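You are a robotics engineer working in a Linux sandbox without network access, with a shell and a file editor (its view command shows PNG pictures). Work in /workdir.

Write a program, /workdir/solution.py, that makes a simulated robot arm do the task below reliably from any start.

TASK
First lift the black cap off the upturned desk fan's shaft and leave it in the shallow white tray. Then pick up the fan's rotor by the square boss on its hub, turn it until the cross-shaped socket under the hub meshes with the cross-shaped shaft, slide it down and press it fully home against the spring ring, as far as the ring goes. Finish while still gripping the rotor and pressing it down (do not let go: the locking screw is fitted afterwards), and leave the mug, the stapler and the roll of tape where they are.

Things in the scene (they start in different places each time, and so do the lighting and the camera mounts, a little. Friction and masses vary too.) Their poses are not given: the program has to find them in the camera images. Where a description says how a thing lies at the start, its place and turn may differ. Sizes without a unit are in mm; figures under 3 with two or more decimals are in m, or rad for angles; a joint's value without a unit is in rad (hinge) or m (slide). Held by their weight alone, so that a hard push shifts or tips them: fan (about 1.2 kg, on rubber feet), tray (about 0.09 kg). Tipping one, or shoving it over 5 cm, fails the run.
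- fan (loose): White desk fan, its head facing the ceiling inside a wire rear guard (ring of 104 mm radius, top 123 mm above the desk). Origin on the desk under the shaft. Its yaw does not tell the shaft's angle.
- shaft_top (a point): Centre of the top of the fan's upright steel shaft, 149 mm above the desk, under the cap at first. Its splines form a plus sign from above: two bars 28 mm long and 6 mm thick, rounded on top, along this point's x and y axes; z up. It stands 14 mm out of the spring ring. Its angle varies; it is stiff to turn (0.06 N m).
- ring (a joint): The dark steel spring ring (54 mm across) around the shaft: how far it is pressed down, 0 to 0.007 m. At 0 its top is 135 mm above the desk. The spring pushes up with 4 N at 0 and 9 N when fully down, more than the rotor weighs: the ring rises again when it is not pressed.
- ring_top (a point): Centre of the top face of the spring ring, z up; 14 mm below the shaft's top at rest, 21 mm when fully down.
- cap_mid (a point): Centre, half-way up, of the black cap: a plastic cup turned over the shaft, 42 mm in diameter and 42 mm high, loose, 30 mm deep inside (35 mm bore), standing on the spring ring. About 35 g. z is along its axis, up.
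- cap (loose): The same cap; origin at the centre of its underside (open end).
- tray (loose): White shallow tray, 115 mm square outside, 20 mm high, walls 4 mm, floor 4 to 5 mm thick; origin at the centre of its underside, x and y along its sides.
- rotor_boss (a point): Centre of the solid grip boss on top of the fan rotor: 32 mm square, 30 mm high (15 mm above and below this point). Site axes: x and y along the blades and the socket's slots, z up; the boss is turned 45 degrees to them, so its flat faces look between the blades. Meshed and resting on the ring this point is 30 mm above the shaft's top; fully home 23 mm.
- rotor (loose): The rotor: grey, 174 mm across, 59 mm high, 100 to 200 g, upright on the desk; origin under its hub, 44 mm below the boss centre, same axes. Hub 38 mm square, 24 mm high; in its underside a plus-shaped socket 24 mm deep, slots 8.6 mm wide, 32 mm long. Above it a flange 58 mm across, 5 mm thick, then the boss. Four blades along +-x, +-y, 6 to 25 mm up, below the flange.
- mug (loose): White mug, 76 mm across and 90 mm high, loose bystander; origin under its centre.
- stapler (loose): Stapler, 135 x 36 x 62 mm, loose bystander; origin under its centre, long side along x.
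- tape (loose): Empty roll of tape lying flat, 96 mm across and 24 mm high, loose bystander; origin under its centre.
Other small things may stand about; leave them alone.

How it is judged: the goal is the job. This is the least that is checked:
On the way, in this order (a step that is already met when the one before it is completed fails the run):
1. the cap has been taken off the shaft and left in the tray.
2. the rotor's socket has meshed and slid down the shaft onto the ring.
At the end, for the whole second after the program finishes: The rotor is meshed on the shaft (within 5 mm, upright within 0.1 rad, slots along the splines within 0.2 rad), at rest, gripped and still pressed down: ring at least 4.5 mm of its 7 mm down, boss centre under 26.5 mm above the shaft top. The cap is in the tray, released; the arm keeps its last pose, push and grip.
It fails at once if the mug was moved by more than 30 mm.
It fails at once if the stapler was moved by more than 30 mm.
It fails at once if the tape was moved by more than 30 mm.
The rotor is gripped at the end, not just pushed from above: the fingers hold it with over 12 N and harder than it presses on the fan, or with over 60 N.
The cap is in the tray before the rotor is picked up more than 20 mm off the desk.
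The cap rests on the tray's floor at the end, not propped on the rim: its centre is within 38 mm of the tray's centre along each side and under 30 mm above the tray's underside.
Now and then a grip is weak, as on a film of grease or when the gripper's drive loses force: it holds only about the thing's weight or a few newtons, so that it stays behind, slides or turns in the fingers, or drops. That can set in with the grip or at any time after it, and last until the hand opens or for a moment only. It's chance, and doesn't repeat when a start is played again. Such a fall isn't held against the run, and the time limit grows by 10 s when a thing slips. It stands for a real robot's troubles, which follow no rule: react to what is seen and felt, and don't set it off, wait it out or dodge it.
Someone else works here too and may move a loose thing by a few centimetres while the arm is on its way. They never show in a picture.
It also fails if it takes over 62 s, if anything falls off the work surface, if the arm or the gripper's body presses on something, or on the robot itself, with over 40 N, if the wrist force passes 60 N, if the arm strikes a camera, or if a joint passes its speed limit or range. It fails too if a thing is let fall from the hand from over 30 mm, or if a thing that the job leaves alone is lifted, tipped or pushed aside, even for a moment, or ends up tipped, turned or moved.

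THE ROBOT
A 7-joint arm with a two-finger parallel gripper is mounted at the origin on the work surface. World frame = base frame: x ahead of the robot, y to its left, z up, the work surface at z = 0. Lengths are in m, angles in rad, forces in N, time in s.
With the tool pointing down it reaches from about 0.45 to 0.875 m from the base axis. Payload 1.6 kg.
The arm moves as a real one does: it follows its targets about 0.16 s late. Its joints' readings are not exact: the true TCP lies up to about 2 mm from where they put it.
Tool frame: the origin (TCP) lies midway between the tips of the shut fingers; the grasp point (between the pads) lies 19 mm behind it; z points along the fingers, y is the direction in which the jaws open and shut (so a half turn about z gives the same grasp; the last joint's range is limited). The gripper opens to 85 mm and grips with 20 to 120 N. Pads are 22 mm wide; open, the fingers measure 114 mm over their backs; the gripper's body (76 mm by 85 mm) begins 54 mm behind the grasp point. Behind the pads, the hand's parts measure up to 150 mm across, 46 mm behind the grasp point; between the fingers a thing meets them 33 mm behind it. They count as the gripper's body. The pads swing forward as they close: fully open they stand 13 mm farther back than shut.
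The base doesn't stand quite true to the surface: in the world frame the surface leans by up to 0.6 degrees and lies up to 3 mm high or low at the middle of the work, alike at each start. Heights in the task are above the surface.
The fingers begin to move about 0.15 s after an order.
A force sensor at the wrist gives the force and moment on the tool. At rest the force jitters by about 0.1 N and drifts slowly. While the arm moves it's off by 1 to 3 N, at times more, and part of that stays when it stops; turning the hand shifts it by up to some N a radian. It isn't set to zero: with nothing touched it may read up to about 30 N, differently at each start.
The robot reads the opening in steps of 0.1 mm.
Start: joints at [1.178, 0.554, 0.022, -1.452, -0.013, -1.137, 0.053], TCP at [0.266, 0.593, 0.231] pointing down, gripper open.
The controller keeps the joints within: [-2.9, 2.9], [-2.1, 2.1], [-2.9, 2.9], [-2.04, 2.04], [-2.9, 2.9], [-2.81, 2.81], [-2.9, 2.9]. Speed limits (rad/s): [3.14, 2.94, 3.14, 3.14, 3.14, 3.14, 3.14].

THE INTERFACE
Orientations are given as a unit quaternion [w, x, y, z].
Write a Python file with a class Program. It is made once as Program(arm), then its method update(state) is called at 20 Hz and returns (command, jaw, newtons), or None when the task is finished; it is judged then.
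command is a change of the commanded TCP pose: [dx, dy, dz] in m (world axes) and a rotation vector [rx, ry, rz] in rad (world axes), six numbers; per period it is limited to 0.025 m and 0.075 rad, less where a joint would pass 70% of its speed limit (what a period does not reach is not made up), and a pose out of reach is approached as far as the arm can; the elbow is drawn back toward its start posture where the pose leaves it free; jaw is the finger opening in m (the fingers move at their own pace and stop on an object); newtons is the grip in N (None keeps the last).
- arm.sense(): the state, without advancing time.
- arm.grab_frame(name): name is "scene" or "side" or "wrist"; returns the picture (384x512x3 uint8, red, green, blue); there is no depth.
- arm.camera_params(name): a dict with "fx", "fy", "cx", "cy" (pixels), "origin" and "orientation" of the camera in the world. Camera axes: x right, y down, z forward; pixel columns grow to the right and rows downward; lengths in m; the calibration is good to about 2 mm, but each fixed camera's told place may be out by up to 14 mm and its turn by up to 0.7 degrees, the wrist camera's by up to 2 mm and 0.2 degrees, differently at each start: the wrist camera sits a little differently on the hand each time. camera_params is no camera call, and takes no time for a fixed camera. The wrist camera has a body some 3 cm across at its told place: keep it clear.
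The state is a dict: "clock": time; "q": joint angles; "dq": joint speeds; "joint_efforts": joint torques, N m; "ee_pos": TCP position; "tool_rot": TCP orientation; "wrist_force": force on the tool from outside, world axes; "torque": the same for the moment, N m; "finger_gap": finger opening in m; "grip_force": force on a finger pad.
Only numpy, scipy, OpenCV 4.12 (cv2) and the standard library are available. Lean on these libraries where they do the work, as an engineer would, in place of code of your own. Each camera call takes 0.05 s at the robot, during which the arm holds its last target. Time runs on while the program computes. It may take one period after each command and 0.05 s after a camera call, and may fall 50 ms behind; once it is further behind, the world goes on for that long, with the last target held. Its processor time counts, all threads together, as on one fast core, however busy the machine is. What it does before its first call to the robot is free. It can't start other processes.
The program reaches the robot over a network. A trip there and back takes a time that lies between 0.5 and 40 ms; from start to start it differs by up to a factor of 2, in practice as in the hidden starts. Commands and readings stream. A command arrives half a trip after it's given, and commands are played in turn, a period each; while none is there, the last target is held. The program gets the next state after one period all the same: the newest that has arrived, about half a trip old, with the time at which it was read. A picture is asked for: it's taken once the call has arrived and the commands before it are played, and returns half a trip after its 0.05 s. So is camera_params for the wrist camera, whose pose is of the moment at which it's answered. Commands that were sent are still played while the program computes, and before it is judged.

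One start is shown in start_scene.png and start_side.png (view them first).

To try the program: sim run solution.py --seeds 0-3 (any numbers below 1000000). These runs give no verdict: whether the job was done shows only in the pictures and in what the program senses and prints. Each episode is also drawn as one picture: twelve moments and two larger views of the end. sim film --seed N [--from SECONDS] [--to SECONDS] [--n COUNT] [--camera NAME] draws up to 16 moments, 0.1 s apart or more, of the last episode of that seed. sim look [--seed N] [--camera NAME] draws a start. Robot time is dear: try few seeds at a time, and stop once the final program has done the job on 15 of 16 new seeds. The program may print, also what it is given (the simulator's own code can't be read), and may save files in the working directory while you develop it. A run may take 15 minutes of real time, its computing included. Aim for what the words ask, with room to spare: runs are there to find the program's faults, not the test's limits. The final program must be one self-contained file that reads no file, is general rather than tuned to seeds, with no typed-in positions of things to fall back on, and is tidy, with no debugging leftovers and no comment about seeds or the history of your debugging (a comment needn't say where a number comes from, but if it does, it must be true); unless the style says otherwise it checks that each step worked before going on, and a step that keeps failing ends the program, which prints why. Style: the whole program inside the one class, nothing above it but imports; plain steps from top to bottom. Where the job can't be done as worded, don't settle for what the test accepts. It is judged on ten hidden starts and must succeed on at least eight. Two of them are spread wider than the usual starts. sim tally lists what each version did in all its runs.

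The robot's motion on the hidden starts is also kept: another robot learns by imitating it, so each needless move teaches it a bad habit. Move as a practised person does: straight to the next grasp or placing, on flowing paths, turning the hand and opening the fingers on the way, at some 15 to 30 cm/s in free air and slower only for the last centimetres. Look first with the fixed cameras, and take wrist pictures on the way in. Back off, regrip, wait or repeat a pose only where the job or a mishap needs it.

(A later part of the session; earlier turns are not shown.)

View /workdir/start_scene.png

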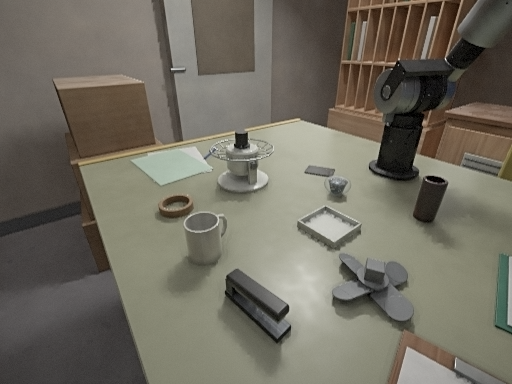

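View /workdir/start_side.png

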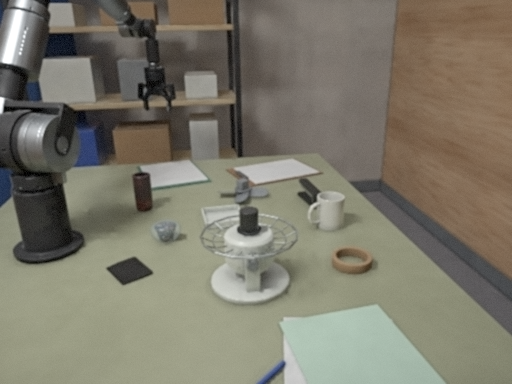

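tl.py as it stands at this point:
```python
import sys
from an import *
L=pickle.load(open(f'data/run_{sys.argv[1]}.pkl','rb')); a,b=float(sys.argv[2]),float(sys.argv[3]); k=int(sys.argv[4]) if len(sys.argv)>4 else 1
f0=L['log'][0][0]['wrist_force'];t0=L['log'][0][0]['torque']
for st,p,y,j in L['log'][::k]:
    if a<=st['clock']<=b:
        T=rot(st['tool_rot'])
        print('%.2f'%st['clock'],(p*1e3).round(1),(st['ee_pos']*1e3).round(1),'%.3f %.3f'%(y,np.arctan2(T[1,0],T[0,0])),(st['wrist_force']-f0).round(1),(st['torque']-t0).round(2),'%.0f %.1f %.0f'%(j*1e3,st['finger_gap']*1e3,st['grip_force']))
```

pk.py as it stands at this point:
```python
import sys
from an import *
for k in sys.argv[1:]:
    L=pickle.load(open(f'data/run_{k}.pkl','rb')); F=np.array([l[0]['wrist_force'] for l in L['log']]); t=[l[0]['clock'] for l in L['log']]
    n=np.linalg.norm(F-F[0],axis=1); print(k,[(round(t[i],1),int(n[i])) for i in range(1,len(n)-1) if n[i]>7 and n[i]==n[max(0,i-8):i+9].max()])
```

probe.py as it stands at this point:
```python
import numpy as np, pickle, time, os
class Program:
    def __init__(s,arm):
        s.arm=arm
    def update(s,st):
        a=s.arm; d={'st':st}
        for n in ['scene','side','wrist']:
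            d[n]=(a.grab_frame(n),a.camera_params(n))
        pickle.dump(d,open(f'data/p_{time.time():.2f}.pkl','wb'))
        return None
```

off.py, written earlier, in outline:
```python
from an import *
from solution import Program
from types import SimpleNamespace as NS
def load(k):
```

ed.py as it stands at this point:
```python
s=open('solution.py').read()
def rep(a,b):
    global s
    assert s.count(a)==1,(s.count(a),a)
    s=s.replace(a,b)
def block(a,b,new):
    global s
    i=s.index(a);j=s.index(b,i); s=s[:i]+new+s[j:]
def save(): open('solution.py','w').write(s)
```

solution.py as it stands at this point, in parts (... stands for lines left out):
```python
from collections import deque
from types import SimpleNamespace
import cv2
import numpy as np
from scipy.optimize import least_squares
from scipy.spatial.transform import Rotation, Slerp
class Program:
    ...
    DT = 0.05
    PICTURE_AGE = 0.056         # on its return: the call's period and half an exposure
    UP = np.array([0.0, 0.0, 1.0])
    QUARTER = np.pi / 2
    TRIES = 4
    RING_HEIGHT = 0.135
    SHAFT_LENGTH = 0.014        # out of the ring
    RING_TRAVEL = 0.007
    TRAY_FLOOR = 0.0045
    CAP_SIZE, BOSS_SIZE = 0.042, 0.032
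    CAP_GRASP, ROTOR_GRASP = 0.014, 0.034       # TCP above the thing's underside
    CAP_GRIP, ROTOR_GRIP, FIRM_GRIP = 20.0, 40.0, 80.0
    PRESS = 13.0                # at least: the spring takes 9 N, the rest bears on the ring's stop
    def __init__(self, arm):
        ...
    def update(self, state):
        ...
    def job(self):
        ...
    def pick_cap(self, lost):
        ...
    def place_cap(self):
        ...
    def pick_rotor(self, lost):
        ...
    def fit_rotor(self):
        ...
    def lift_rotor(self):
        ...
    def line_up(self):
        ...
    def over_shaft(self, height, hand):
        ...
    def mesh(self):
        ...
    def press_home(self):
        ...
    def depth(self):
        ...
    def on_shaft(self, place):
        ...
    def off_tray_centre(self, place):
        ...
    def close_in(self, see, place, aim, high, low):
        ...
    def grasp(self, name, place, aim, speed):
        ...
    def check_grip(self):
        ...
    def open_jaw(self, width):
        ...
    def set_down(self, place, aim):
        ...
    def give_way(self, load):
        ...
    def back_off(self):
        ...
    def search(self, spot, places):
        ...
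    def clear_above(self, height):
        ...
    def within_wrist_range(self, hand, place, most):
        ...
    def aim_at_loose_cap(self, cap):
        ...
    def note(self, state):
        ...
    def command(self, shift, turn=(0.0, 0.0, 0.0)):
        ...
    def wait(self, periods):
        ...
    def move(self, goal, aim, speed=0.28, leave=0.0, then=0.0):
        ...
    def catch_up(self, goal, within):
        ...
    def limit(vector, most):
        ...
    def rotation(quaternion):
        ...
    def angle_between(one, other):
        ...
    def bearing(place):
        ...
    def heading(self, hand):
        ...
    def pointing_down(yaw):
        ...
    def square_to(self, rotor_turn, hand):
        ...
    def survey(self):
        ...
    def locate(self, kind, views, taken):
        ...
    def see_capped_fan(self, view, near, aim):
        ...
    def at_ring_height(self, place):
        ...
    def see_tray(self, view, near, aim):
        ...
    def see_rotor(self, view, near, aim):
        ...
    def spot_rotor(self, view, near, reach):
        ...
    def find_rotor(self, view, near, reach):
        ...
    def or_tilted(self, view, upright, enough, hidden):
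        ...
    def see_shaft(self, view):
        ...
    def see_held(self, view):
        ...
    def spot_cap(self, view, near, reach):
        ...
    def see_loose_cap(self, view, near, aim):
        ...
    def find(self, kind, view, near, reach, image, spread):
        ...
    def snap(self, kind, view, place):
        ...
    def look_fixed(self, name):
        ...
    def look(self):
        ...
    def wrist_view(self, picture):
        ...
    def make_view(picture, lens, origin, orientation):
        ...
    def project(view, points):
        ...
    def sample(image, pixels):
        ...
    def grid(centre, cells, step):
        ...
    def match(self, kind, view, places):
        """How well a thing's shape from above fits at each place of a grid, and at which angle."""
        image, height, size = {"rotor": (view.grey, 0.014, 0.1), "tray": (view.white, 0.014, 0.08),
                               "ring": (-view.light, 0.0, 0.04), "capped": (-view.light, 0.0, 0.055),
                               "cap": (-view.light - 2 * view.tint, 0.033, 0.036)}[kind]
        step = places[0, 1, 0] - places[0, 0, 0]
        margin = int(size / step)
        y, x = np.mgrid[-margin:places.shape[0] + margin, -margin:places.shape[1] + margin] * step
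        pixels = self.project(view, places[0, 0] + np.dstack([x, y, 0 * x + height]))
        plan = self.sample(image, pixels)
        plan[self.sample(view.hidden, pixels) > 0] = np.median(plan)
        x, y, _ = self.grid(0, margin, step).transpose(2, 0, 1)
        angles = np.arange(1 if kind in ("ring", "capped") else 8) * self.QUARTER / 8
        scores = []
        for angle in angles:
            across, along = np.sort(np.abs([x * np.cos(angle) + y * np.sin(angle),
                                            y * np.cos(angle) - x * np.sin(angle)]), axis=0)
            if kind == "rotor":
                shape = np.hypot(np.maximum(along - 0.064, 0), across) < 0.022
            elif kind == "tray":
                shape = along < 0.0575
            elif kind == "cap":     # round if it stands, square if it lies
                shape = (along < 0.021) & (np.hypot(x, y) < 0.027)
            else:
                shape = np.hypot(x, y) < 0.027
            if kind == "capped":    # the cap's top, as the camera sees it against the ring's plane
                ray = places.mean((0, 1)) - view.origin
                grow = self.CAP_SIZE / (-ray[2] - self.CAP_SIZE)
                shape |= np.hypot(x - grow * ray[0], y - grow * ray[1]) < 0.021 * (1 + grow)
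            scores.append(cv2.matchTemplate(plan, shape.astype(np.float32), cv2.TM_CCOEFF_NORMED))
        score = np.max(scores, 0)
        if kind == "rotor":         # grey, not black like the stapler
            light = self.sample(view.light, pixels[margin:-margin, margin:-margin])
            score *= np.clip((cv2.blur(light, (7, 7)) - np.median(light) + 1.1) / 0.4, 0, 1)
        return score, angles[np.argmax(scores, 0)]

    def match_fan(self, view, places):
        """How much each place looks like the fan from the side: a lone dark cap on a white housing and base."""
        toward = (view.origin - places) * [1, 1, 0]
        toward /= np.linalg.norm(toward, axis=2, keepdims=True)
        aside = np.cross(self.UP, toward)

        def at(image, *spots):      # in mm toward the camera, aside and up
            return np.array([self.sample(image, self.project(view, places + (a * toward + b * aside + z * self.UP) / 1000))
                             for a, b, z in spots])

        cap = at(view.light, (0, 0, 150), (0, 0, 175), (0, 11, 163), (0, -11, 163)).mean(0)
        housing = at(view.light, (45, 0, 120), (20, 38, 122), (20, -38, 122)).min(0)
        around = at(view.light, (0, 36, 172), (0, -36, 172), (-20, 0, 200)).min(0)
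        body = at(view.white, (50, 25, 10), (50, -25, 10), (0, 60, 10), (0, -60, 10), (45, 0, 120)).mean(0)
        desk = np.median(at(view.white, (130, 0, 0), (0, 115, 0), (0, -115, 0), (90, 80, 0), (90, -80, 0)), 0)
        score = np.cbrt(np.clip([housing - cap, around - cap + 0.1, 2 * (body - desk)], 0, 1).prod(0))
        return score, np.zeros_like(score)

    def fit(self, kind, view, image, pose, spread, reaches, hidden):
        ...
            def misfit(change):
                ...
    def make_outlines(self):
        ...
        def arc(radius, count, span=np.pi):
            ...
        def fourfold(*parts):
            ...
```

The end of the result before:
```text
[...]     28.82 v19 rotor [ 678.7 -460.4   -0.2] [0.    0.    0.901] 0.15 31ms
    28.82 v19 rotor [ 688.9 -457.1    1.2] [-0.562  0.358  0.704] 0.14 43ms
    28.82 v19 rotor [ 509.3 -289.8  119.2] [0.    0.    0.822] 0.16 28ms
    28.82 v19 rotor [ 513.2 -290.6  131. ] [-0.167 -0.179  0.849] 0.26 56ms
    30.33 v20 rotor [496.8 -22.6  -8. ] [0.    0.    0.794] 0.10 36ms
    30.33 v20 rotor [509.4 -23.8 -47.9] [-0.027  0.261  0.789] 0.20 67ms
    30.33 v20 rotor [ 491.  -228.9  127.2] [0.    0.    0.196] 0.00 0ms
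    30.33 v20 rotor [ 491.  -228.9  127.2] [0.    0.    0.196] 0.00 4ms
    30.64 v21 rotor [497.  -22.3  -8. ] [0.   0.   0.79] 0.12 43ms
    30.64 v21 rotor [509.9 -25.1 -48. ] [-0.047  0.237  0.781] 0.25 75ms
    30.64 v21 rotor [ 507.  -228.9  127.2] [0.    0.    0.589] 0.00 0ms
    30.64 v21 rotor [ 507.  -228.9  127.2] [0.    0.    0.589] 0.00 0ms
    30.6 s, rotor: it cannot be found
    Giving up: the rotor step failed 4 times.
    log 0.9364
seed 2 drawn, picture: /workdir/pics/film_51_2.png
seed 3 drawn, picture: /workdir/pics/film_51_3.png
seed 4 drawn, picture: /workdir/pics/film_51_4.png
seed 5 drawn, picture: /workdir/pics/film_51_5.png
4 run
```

```bash
cd /workdir; python3 - <<'E'
import subprocess,cv2,numpy as np
o=[]
for k,i in(('0.9364','[5,7,8,13]'),('0.9415','[12,14,15,16]'),('0.9448','[5,7,8,13]')):
    subprocess.run(['python3','show.py',k,i]); o.append(cv2.imread('m1.png'))
cv2.imwrite('m1.png',np.vstack(o))
E
python3 tl.py 0.9364 21 22.2 2; python3 tl.py 0.9448 22.8 25 2; python3 pk.py 0.9430 0.9448 0.9415; sim film --seed 5 --from 21 --to 24 --n 8 --camera side
```

View /workdir/m1.png

```text
21.07 [ 517.5 -276.2  205.7] [ 524.7 -253.8  222.9] -1.871 -1.864 [ 0.9 -1.1  0.1] [-0.1   0.   -0.48] 0 30.6 85
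21.17 [ 514.4 -287.1  197.5] [ 521.2 -264.5  214.5] -1.874 -1.868 [ 1.7 -2.4 -0.7] [-0.13  0.02 -0.49] 0 30.6 85
21.27 [ 512.  -295.3  191.2] [ 517.8 -275.6  206. ] -1.875 -1.871 [ 1.4 -0.9 -0.4] [-0.12  0.02 -0.48] 0 30.6 85
21.37 [ 510.7 -299.6  188. ] [ 514.7 -286.3  198.2] -1.875 -1.874 [ 2.2 -0.6  1. ] [-0.13  0.02 -0.48] 0 34.9 0
21.47 [ 510.5 -300.5  187.3] [ 512.2 -294.3  192.1] -1.876 -1.876 [ 1.5 -1.9 -0.5] [-0.1  -0.01 -0.48] 0 34.9 0
21.57 [ 510.5 -300.5  185.3] [ 510.8 -298.7  188.7] -1.876 -1.877 [ 0.3 -1.6  0.4] [-0.15  0.03 -0.48] 0 34.9 0
21.67 [ 510.5 -300.5  183.3] [ 510.7 -300.1  187.2] -1.876 -1.875 [ 0.5 -1.8  0.8] [-0.13  0.06 -0.48] 0 35.1 0
21.77 [ 510.5 -300.5  185. ] [ 510.8 -300.5  185.6] -1.876 -1.875 [-0.2 -2.3  6. ] [-0.19  0.28 -0.48] 0 23.0 2
21.87 [ 510.5 -300.5  185. ] [ 510.4 -300.9  184.8] -1.876 -1.875 [-1.8 -0.4 12.9] [ 0.03  0.61 -0.5 ] 62 8.0 6
21.97 [ 510.5 -300.5  185. ] [ 511.8 -300.2  184.9] -1.876 -1.875 [ 2.5 -0.5  4.3] [ 0.14 -0.26 -0.48] 62 0.0 2
22.07 [ 510.5 -300.5  185. ] [ 512.5 -299.8  185.1] -1.876 -1.873 [ 4.9 -1.6  4.3] [-0.14 -0.65 -0.46] 62 12.1 2
22.17 [ 510.5 -300.5  185. ] [ 511.6 -300.3  184.8] -1.876 -1.874 [ 1.6 -1.3  0.4] [-0.07 -0.06 -0.49] 62 27.0 0
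22.82 [ 393.8 -193.3  180.3] [ 394.  -193.1  183.3] -2.121 -2.120 [-0.6 -0.8 -1.4] [-0.01  0.01  0.03] 0 30.5 85
22.92 [ 393.8 -193.3  178.9] [ 393.9 -193.2  181.9] -2.121 -2.120 [-0.6 -0.3 -1.2] [0.   0.01 0.03] 0 30.5 85
23.02 [ 393.8 -193.3  177.5] [ 393.9 -193.2  180.5] -2.121 -2.121 [-0.1 -0.7 -1.7] [-0.    0.01  0.03] 0 30.5 85
23.12 [ 393.8 -193.3  176.1] [ 393.9 -193.3  179.1] -2.121 -2.121 [-0.4 -0.5 -1.7] [-0.    0.01  0.04] 0 30.5 85
23.22 [ 393.8 -193.3  174.7] [ 393.8 -193.3  177.7] -2.121 -2.121 [-0.4 -0.6 -1.4] [-0.01  0.01  0.03] 0 30.5 85
23.32 [ 393.8 -193.3  171.7] [ 393.9 -193.4  176.4] -2.121 -2.121 [-0.1 -0.7  0. ] [-0.01  0.01  0.03] 0 34.9 0
23.42 [ 393.8 -193.3  168.7] [ 394.  -193.4  174.6] -2.121 -2.121 [-0.2 -0.9 -0.2] [-0.    0.01  0.03] 0 34.9 0
23.52 [ 393.8 -193.3  165.7] [ 393.9 -193.4  171.9] -2.121 -2.121 [-0.6 -0.7 -0.2] [-0.01  0.02  0.03] 0 34.9 0
23.62 [ 393.8 -193.3  163.2] [ 393.9 -193.3  168.9] -2.121 -2.121 [-0.3 -0.5  0. ] [-0.    0.01  0.03] 0 34.9 0
23.72 [ 393.8 -193.3  161.2] [ 393.9 -193.3  166.1] -2.121 -2.121 [-0.9  0.1  3.7] [0.15 0.13 0.02] 0 30.6 81
23.82 [ 393.8 -193.3  160.7] [ 393.9 -193.3  163.8] -2.121 -2.121 [-1.   0.8  5.6] [0.25 0.18 0.02] 0 30.6 81
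23.92 [ 393.8 -193.3  160.2] [ 393.9 -193.3  162.1] -2.121 -2.121 [-1.   0.9  6.8] [0.29 0.19 0.02] 0 30.6 82
24.02 [ 393.8 -193.3  159.7] [ 393.9 -193.3  161.2] -2.121 -2.121 [-1.   1.   7.3] [0.33 0.23 0.02] 0 30.6 82
24.12 [ 393.7 -193.2  159.7] [ 393.9 -193.4  161.1] -2.121 -2.121 [-2.1  2.4 16.8] [0.67 0.45 0.02] 0 30.6 83
24.22 [ 393.7 -193.1  159.7] [ 393.9 -193.4  161.1] -2.121 -2.121 [-2.6  2.6 18. ] [0.72 0.54 0.02] 0 30.6 83
24.32 [ 393.6 -193.   159.7] [ 393.9 -193.4  161. ] -2.121 -2.121 [-2.9  2.7 18.6] [0.75 0.64 0.02] 0 30.6 83
24.42 [ 393.6 -192.9  159.7] [ 393.9 -193.4  161. ] -2.121 -2.121 [-2.9  3.  20.3] [0.8  0.63 0.03] 0 30.6 84
0.9430 [(9.2, 13), (12.6, 17), (15.7, 15), (23.0, 14), (27.4, 30)]
0.9448 [(12.3, 10)]
0.9415 [(9.9, 11)]
picture: /workdir/pics/part_0_5.png
```

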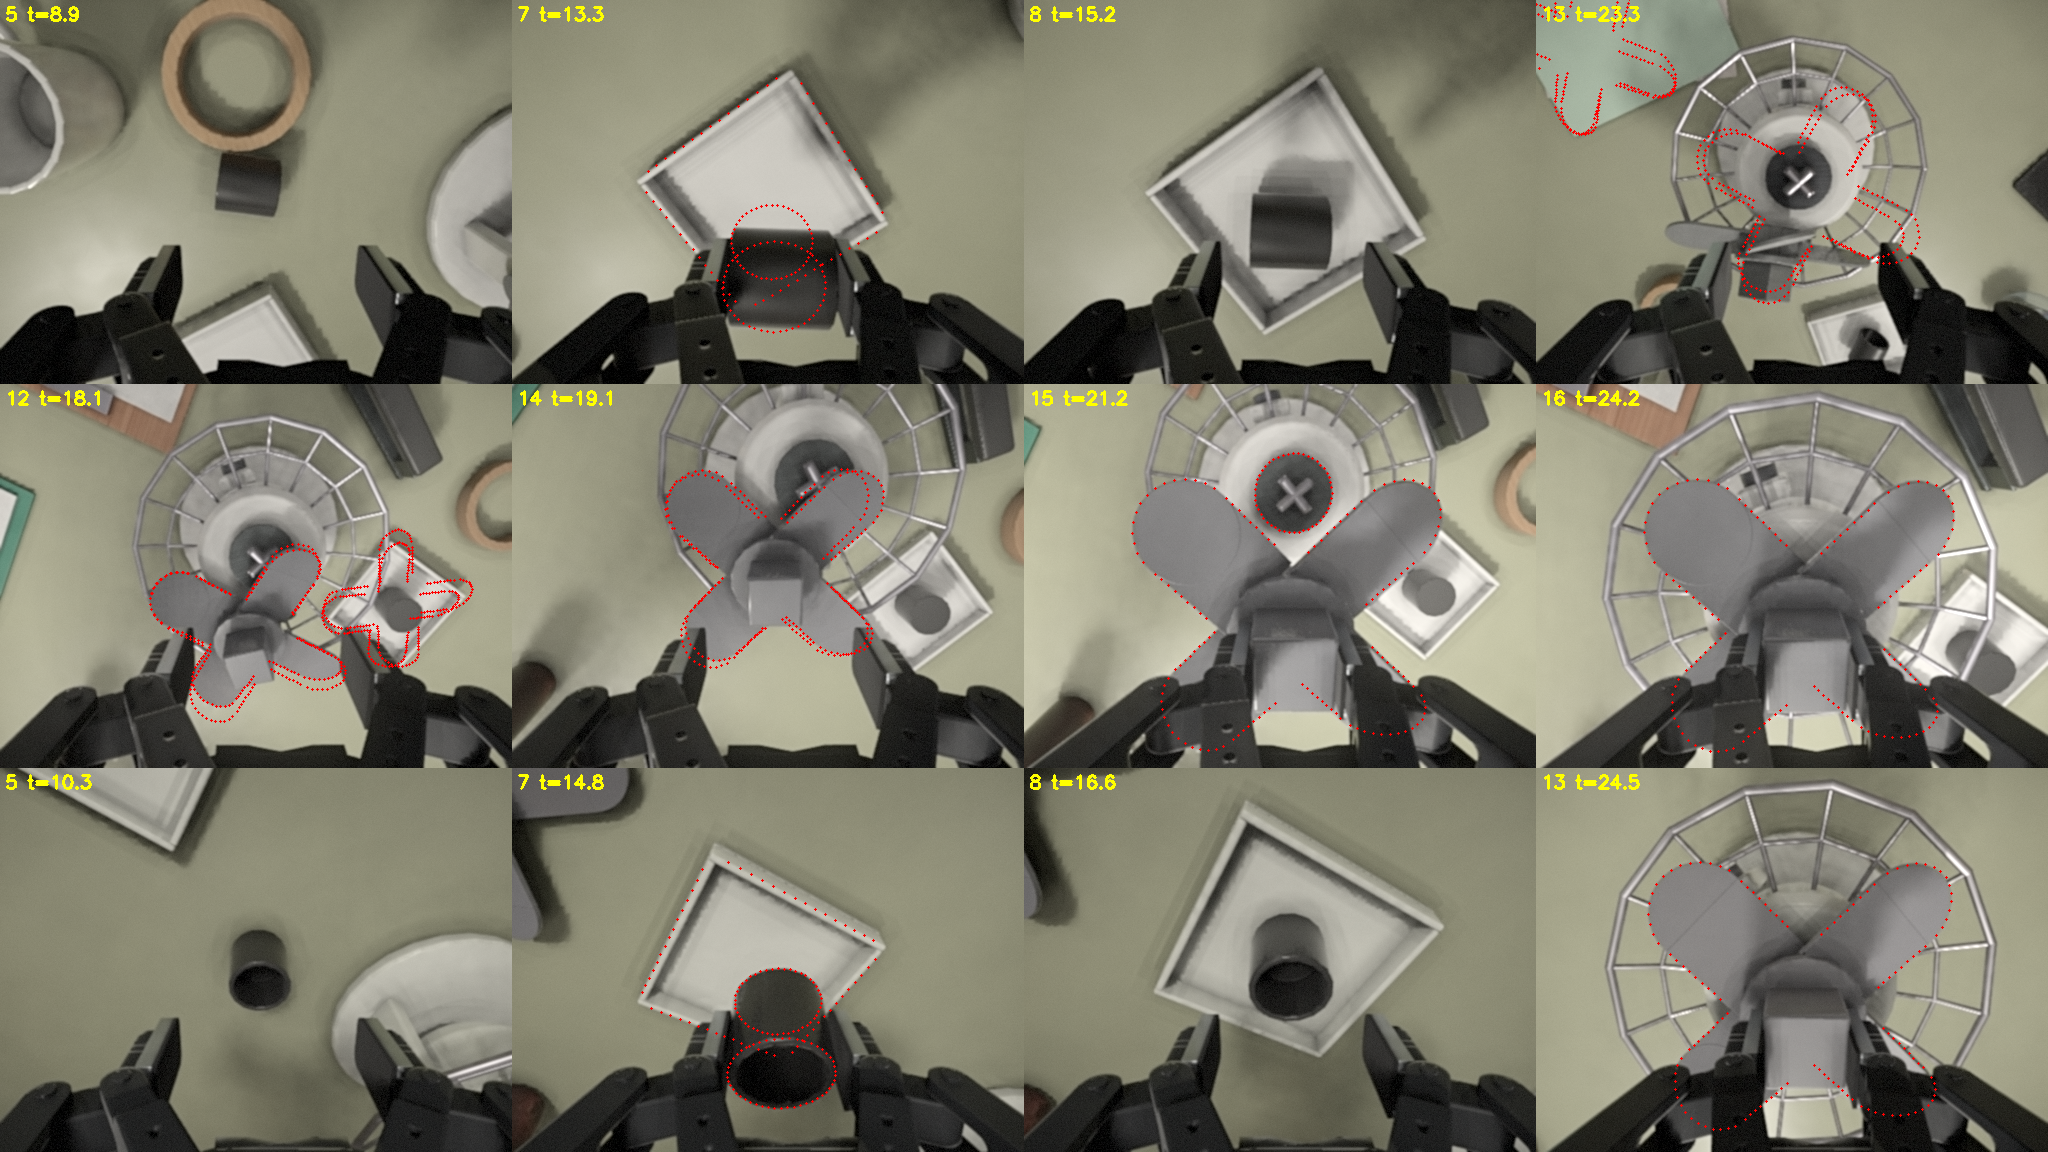

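```bash
cd /workdir; sim run probe.py --seeds 100-131 | tail -1; cat > t4.py <<'E'
from off import *
import glob,time
P=Program(None); rows=[]
for n,f in enumerate(sorted(glob.glob('data/p_*'))):
    d=pickle.load(open(f,'rb')); t=time.process_time()
    V=[P.make_view(d[k][0],d[k][1],d[k][1]['origin'],P.rotation(d[k][1]['orientation'])) for k in('scene','side')]
    tot=[]
    import numpy
    o=[];tk=[]
    im=top(*d['scene'],0.01,.2,.9,-.5,.5,.005)
    orig=np.unravel_index
    for kind,col in [('fan',(255,0,0)),('tray',(0,255,0)),('rotor',(0,0,255))]:
        import sys
        loc={}
        def tr(fr,ev,arg):
            if ev=='return' and fr.f_code.co_name=='locate': loc.update(fr.f_locals)
        sys.setprofile(tr); p,_=P.locate(kind,V,tk); sys.setprofile(None); tk.append(p)
        T=loc['total']; T2=T*(np.linalg.norm(loc['places']-p,axis=2)>.08); q=loc['places'][np.unravel_index(T2.argmax(),T.shape)]
        r=T2.max()/T.max()
        if r>.68: print(n,kind,p[:2],round(r,2),q[:2])
        cv2.circle(im,(int((p[0]-.2)/.005),int((.5-p[1])/.005)),4,col,-1)
    cv2.putText(im,str(n),(2,12),0,.45,(255,255,0),1); rows.append(im)
cv2.imwrite('m1.png',np.vstack([np.hstack(rows[i*12:i*12+12]) for i in range(5)])[...,::-1])
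E
python3 t4.py
```

View /workdir/m1.png

```text
32 run
3 rotor [ 0.538 -0.258] 0.75 [0.784 0.204]
4 fan [0.484 0.282] 0.81 [0.34  0.252]
6 tray [ 0.49  -0.036] 0.71 [ 0.688 -0.45 ]
8 fan [0.532 0.27 ] 0.98 [0.364 0.264]
12 rotor [0.454 0.366] 0.89 [0.766 0.252]
19 rotor [0.526 0.264] 0.72 [0.784 0.192]
27 fan [ 0.448 -0.228] 0.76 [ 0.508 -0.156]
27 tray [0.49  0.042] 0.73 [0.376 0.474]
30 rotor [0.436 0.258] 0.79 [0.706 0.246]
31 tray [ 0.55  -0.066] 0.75 [ 0.682 -0.432]
31 rotor [0.4  0.33] 0.7 [0.796 0.264]
32 rotor [ 0.574 -0.384] 1.0 [0.736 0.186]
36 rotor [ 0.364 -0.294] 0.73 [0.778 0.258]
37 rotor [0.736 0.21 ] 0.92 [0.388 0.342]
44 rotor [ 0.55 -0.21] 0.73 [0.712 0.216]
48 rotor [ 0.466 -0.306] 0.74 [0.754 0.21 ]
50 rotor [0.796 0.234] 1.0 [ 0.616 -0.33 ]
55 rotor [ 0.364 -0.198] 0.7 [0.802 0.222]
56 rotor [0.412 0.27 ] 0.75 [0.754 0.24 ]
57 rotor [0.394 0.276] 0.89 [0.802 0.18 ]
58 tray [0.664 0.054] 0.81 [ 0.412 -0.456]
58 rotor [0.436 0.276] 0.77 [0.736 0.246]
59 tray [0.466 0.06 ] 0.71 [0.376 0.48 ]
```

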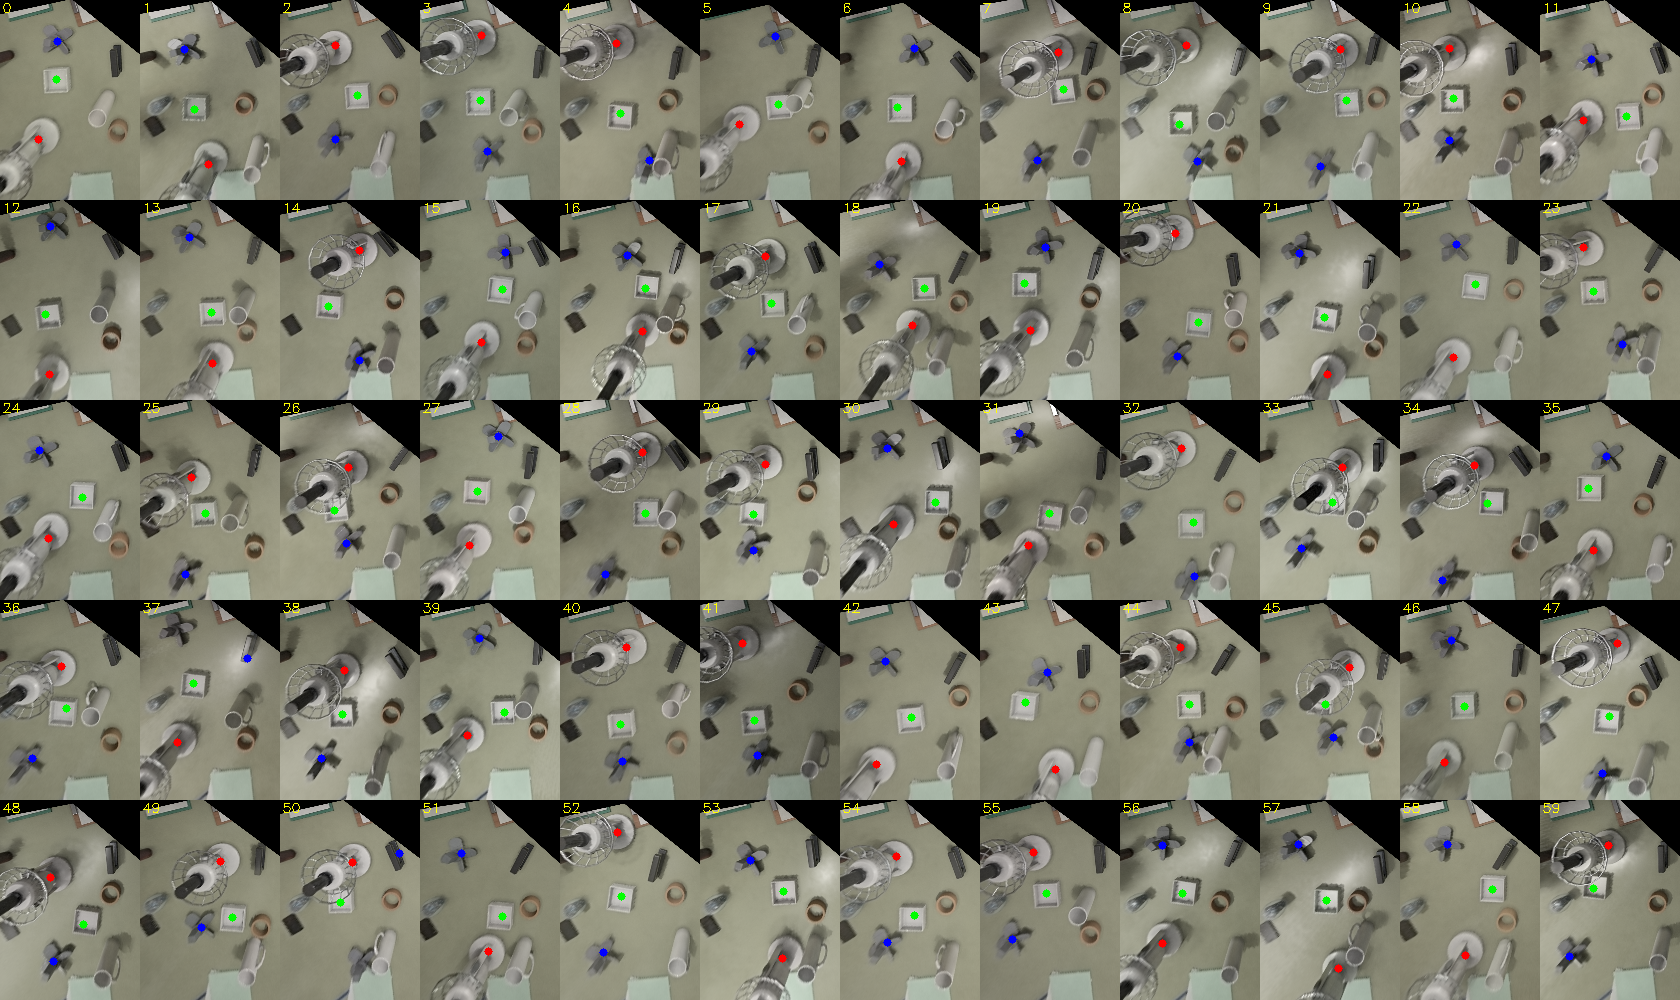

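```bash
cd /workdir; python3 - <<'E'
from ed import *
block('        if kind == "rotor":         # grey','        return score, angles[np.argmax','')
rep('''            scores.append(cv2.matchTemplate(plan, shape.astype(np.float32), cv2.TM_CCOEFF_NORMED))
        score = np.max(scores, 0)
        return score, angles[np.argmax(scores, 0)]
''','''            score = cv2.matchTemplate(plan, shape.astype(np.float32), cv2.TM_CCOEFF_NORMED)
            scores.append(score * self.three_blades(plan, angle, margin, step) if kind == "rotor" else score)
        return np.max(scores, 0), angles[np.argmax(scores, 0)]

    @staticmethod
    def three_blades(plan, angle, margin, step):
        """Near 1 where at least three blades stand out from the gaps beside them; less for a bar like the stapler."""
        smooth, turns = cv2.blur(plan, (3, 3)), angle + np.arange(8) * np.pi / 4
        shifts = np.round(0.065 / step * np.c_[np.sin(turns), np.cos(turns)]).astype(int)
        around = np.array([smooth[margin + a:a - margin, margin + b:b - margin] for a, b in shifts])
        gaps = around[1::2]
        blades = np.sort(around[::2] - (gaps + np.roll(gaps, 1, axis=0)) / 2, axis=0)
        return np.clip(0.4 + blades[1] / np.maximum(blades[3], 1e-3), 0.4, 1.0)
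''')
rep('''        score = np.cbrt(np.clip([housing - cap, around - cap + 0.1, 2 * (body - desk)], 0, 1).prod(0))
''','''        neutral = np.clip((0.2 - at(view.tint, (0, 0, 155), (0, 0, 170)).mean(0)) / 0.1, 0.3, 1)
        score = neutral * np.cbrt(np.clip([housing - cap, around - cap + 0.1, 2 * (body - desk)], 0, 1).prod(0))
''')
save()
E
python3 t4.py
```

```text
6 tray [ 0.49  -0.036] 0.71 [ 0.688 -0.45 ]
27 fan [ 0.448 -0.228] 0.81 [ 0.508 -0.156]
27 tray [0.49  0.042] 0.73 [0.376 0.474]
31 tray [ 0.55  -0.066] 0.75 [ 0.682 -0.432]
58 tray [0.664 0.054] 0.81 [ 0.412 -0.456]
59 tray [0.466 0.06 ] 0.71 [0.376 0.48 ]
```

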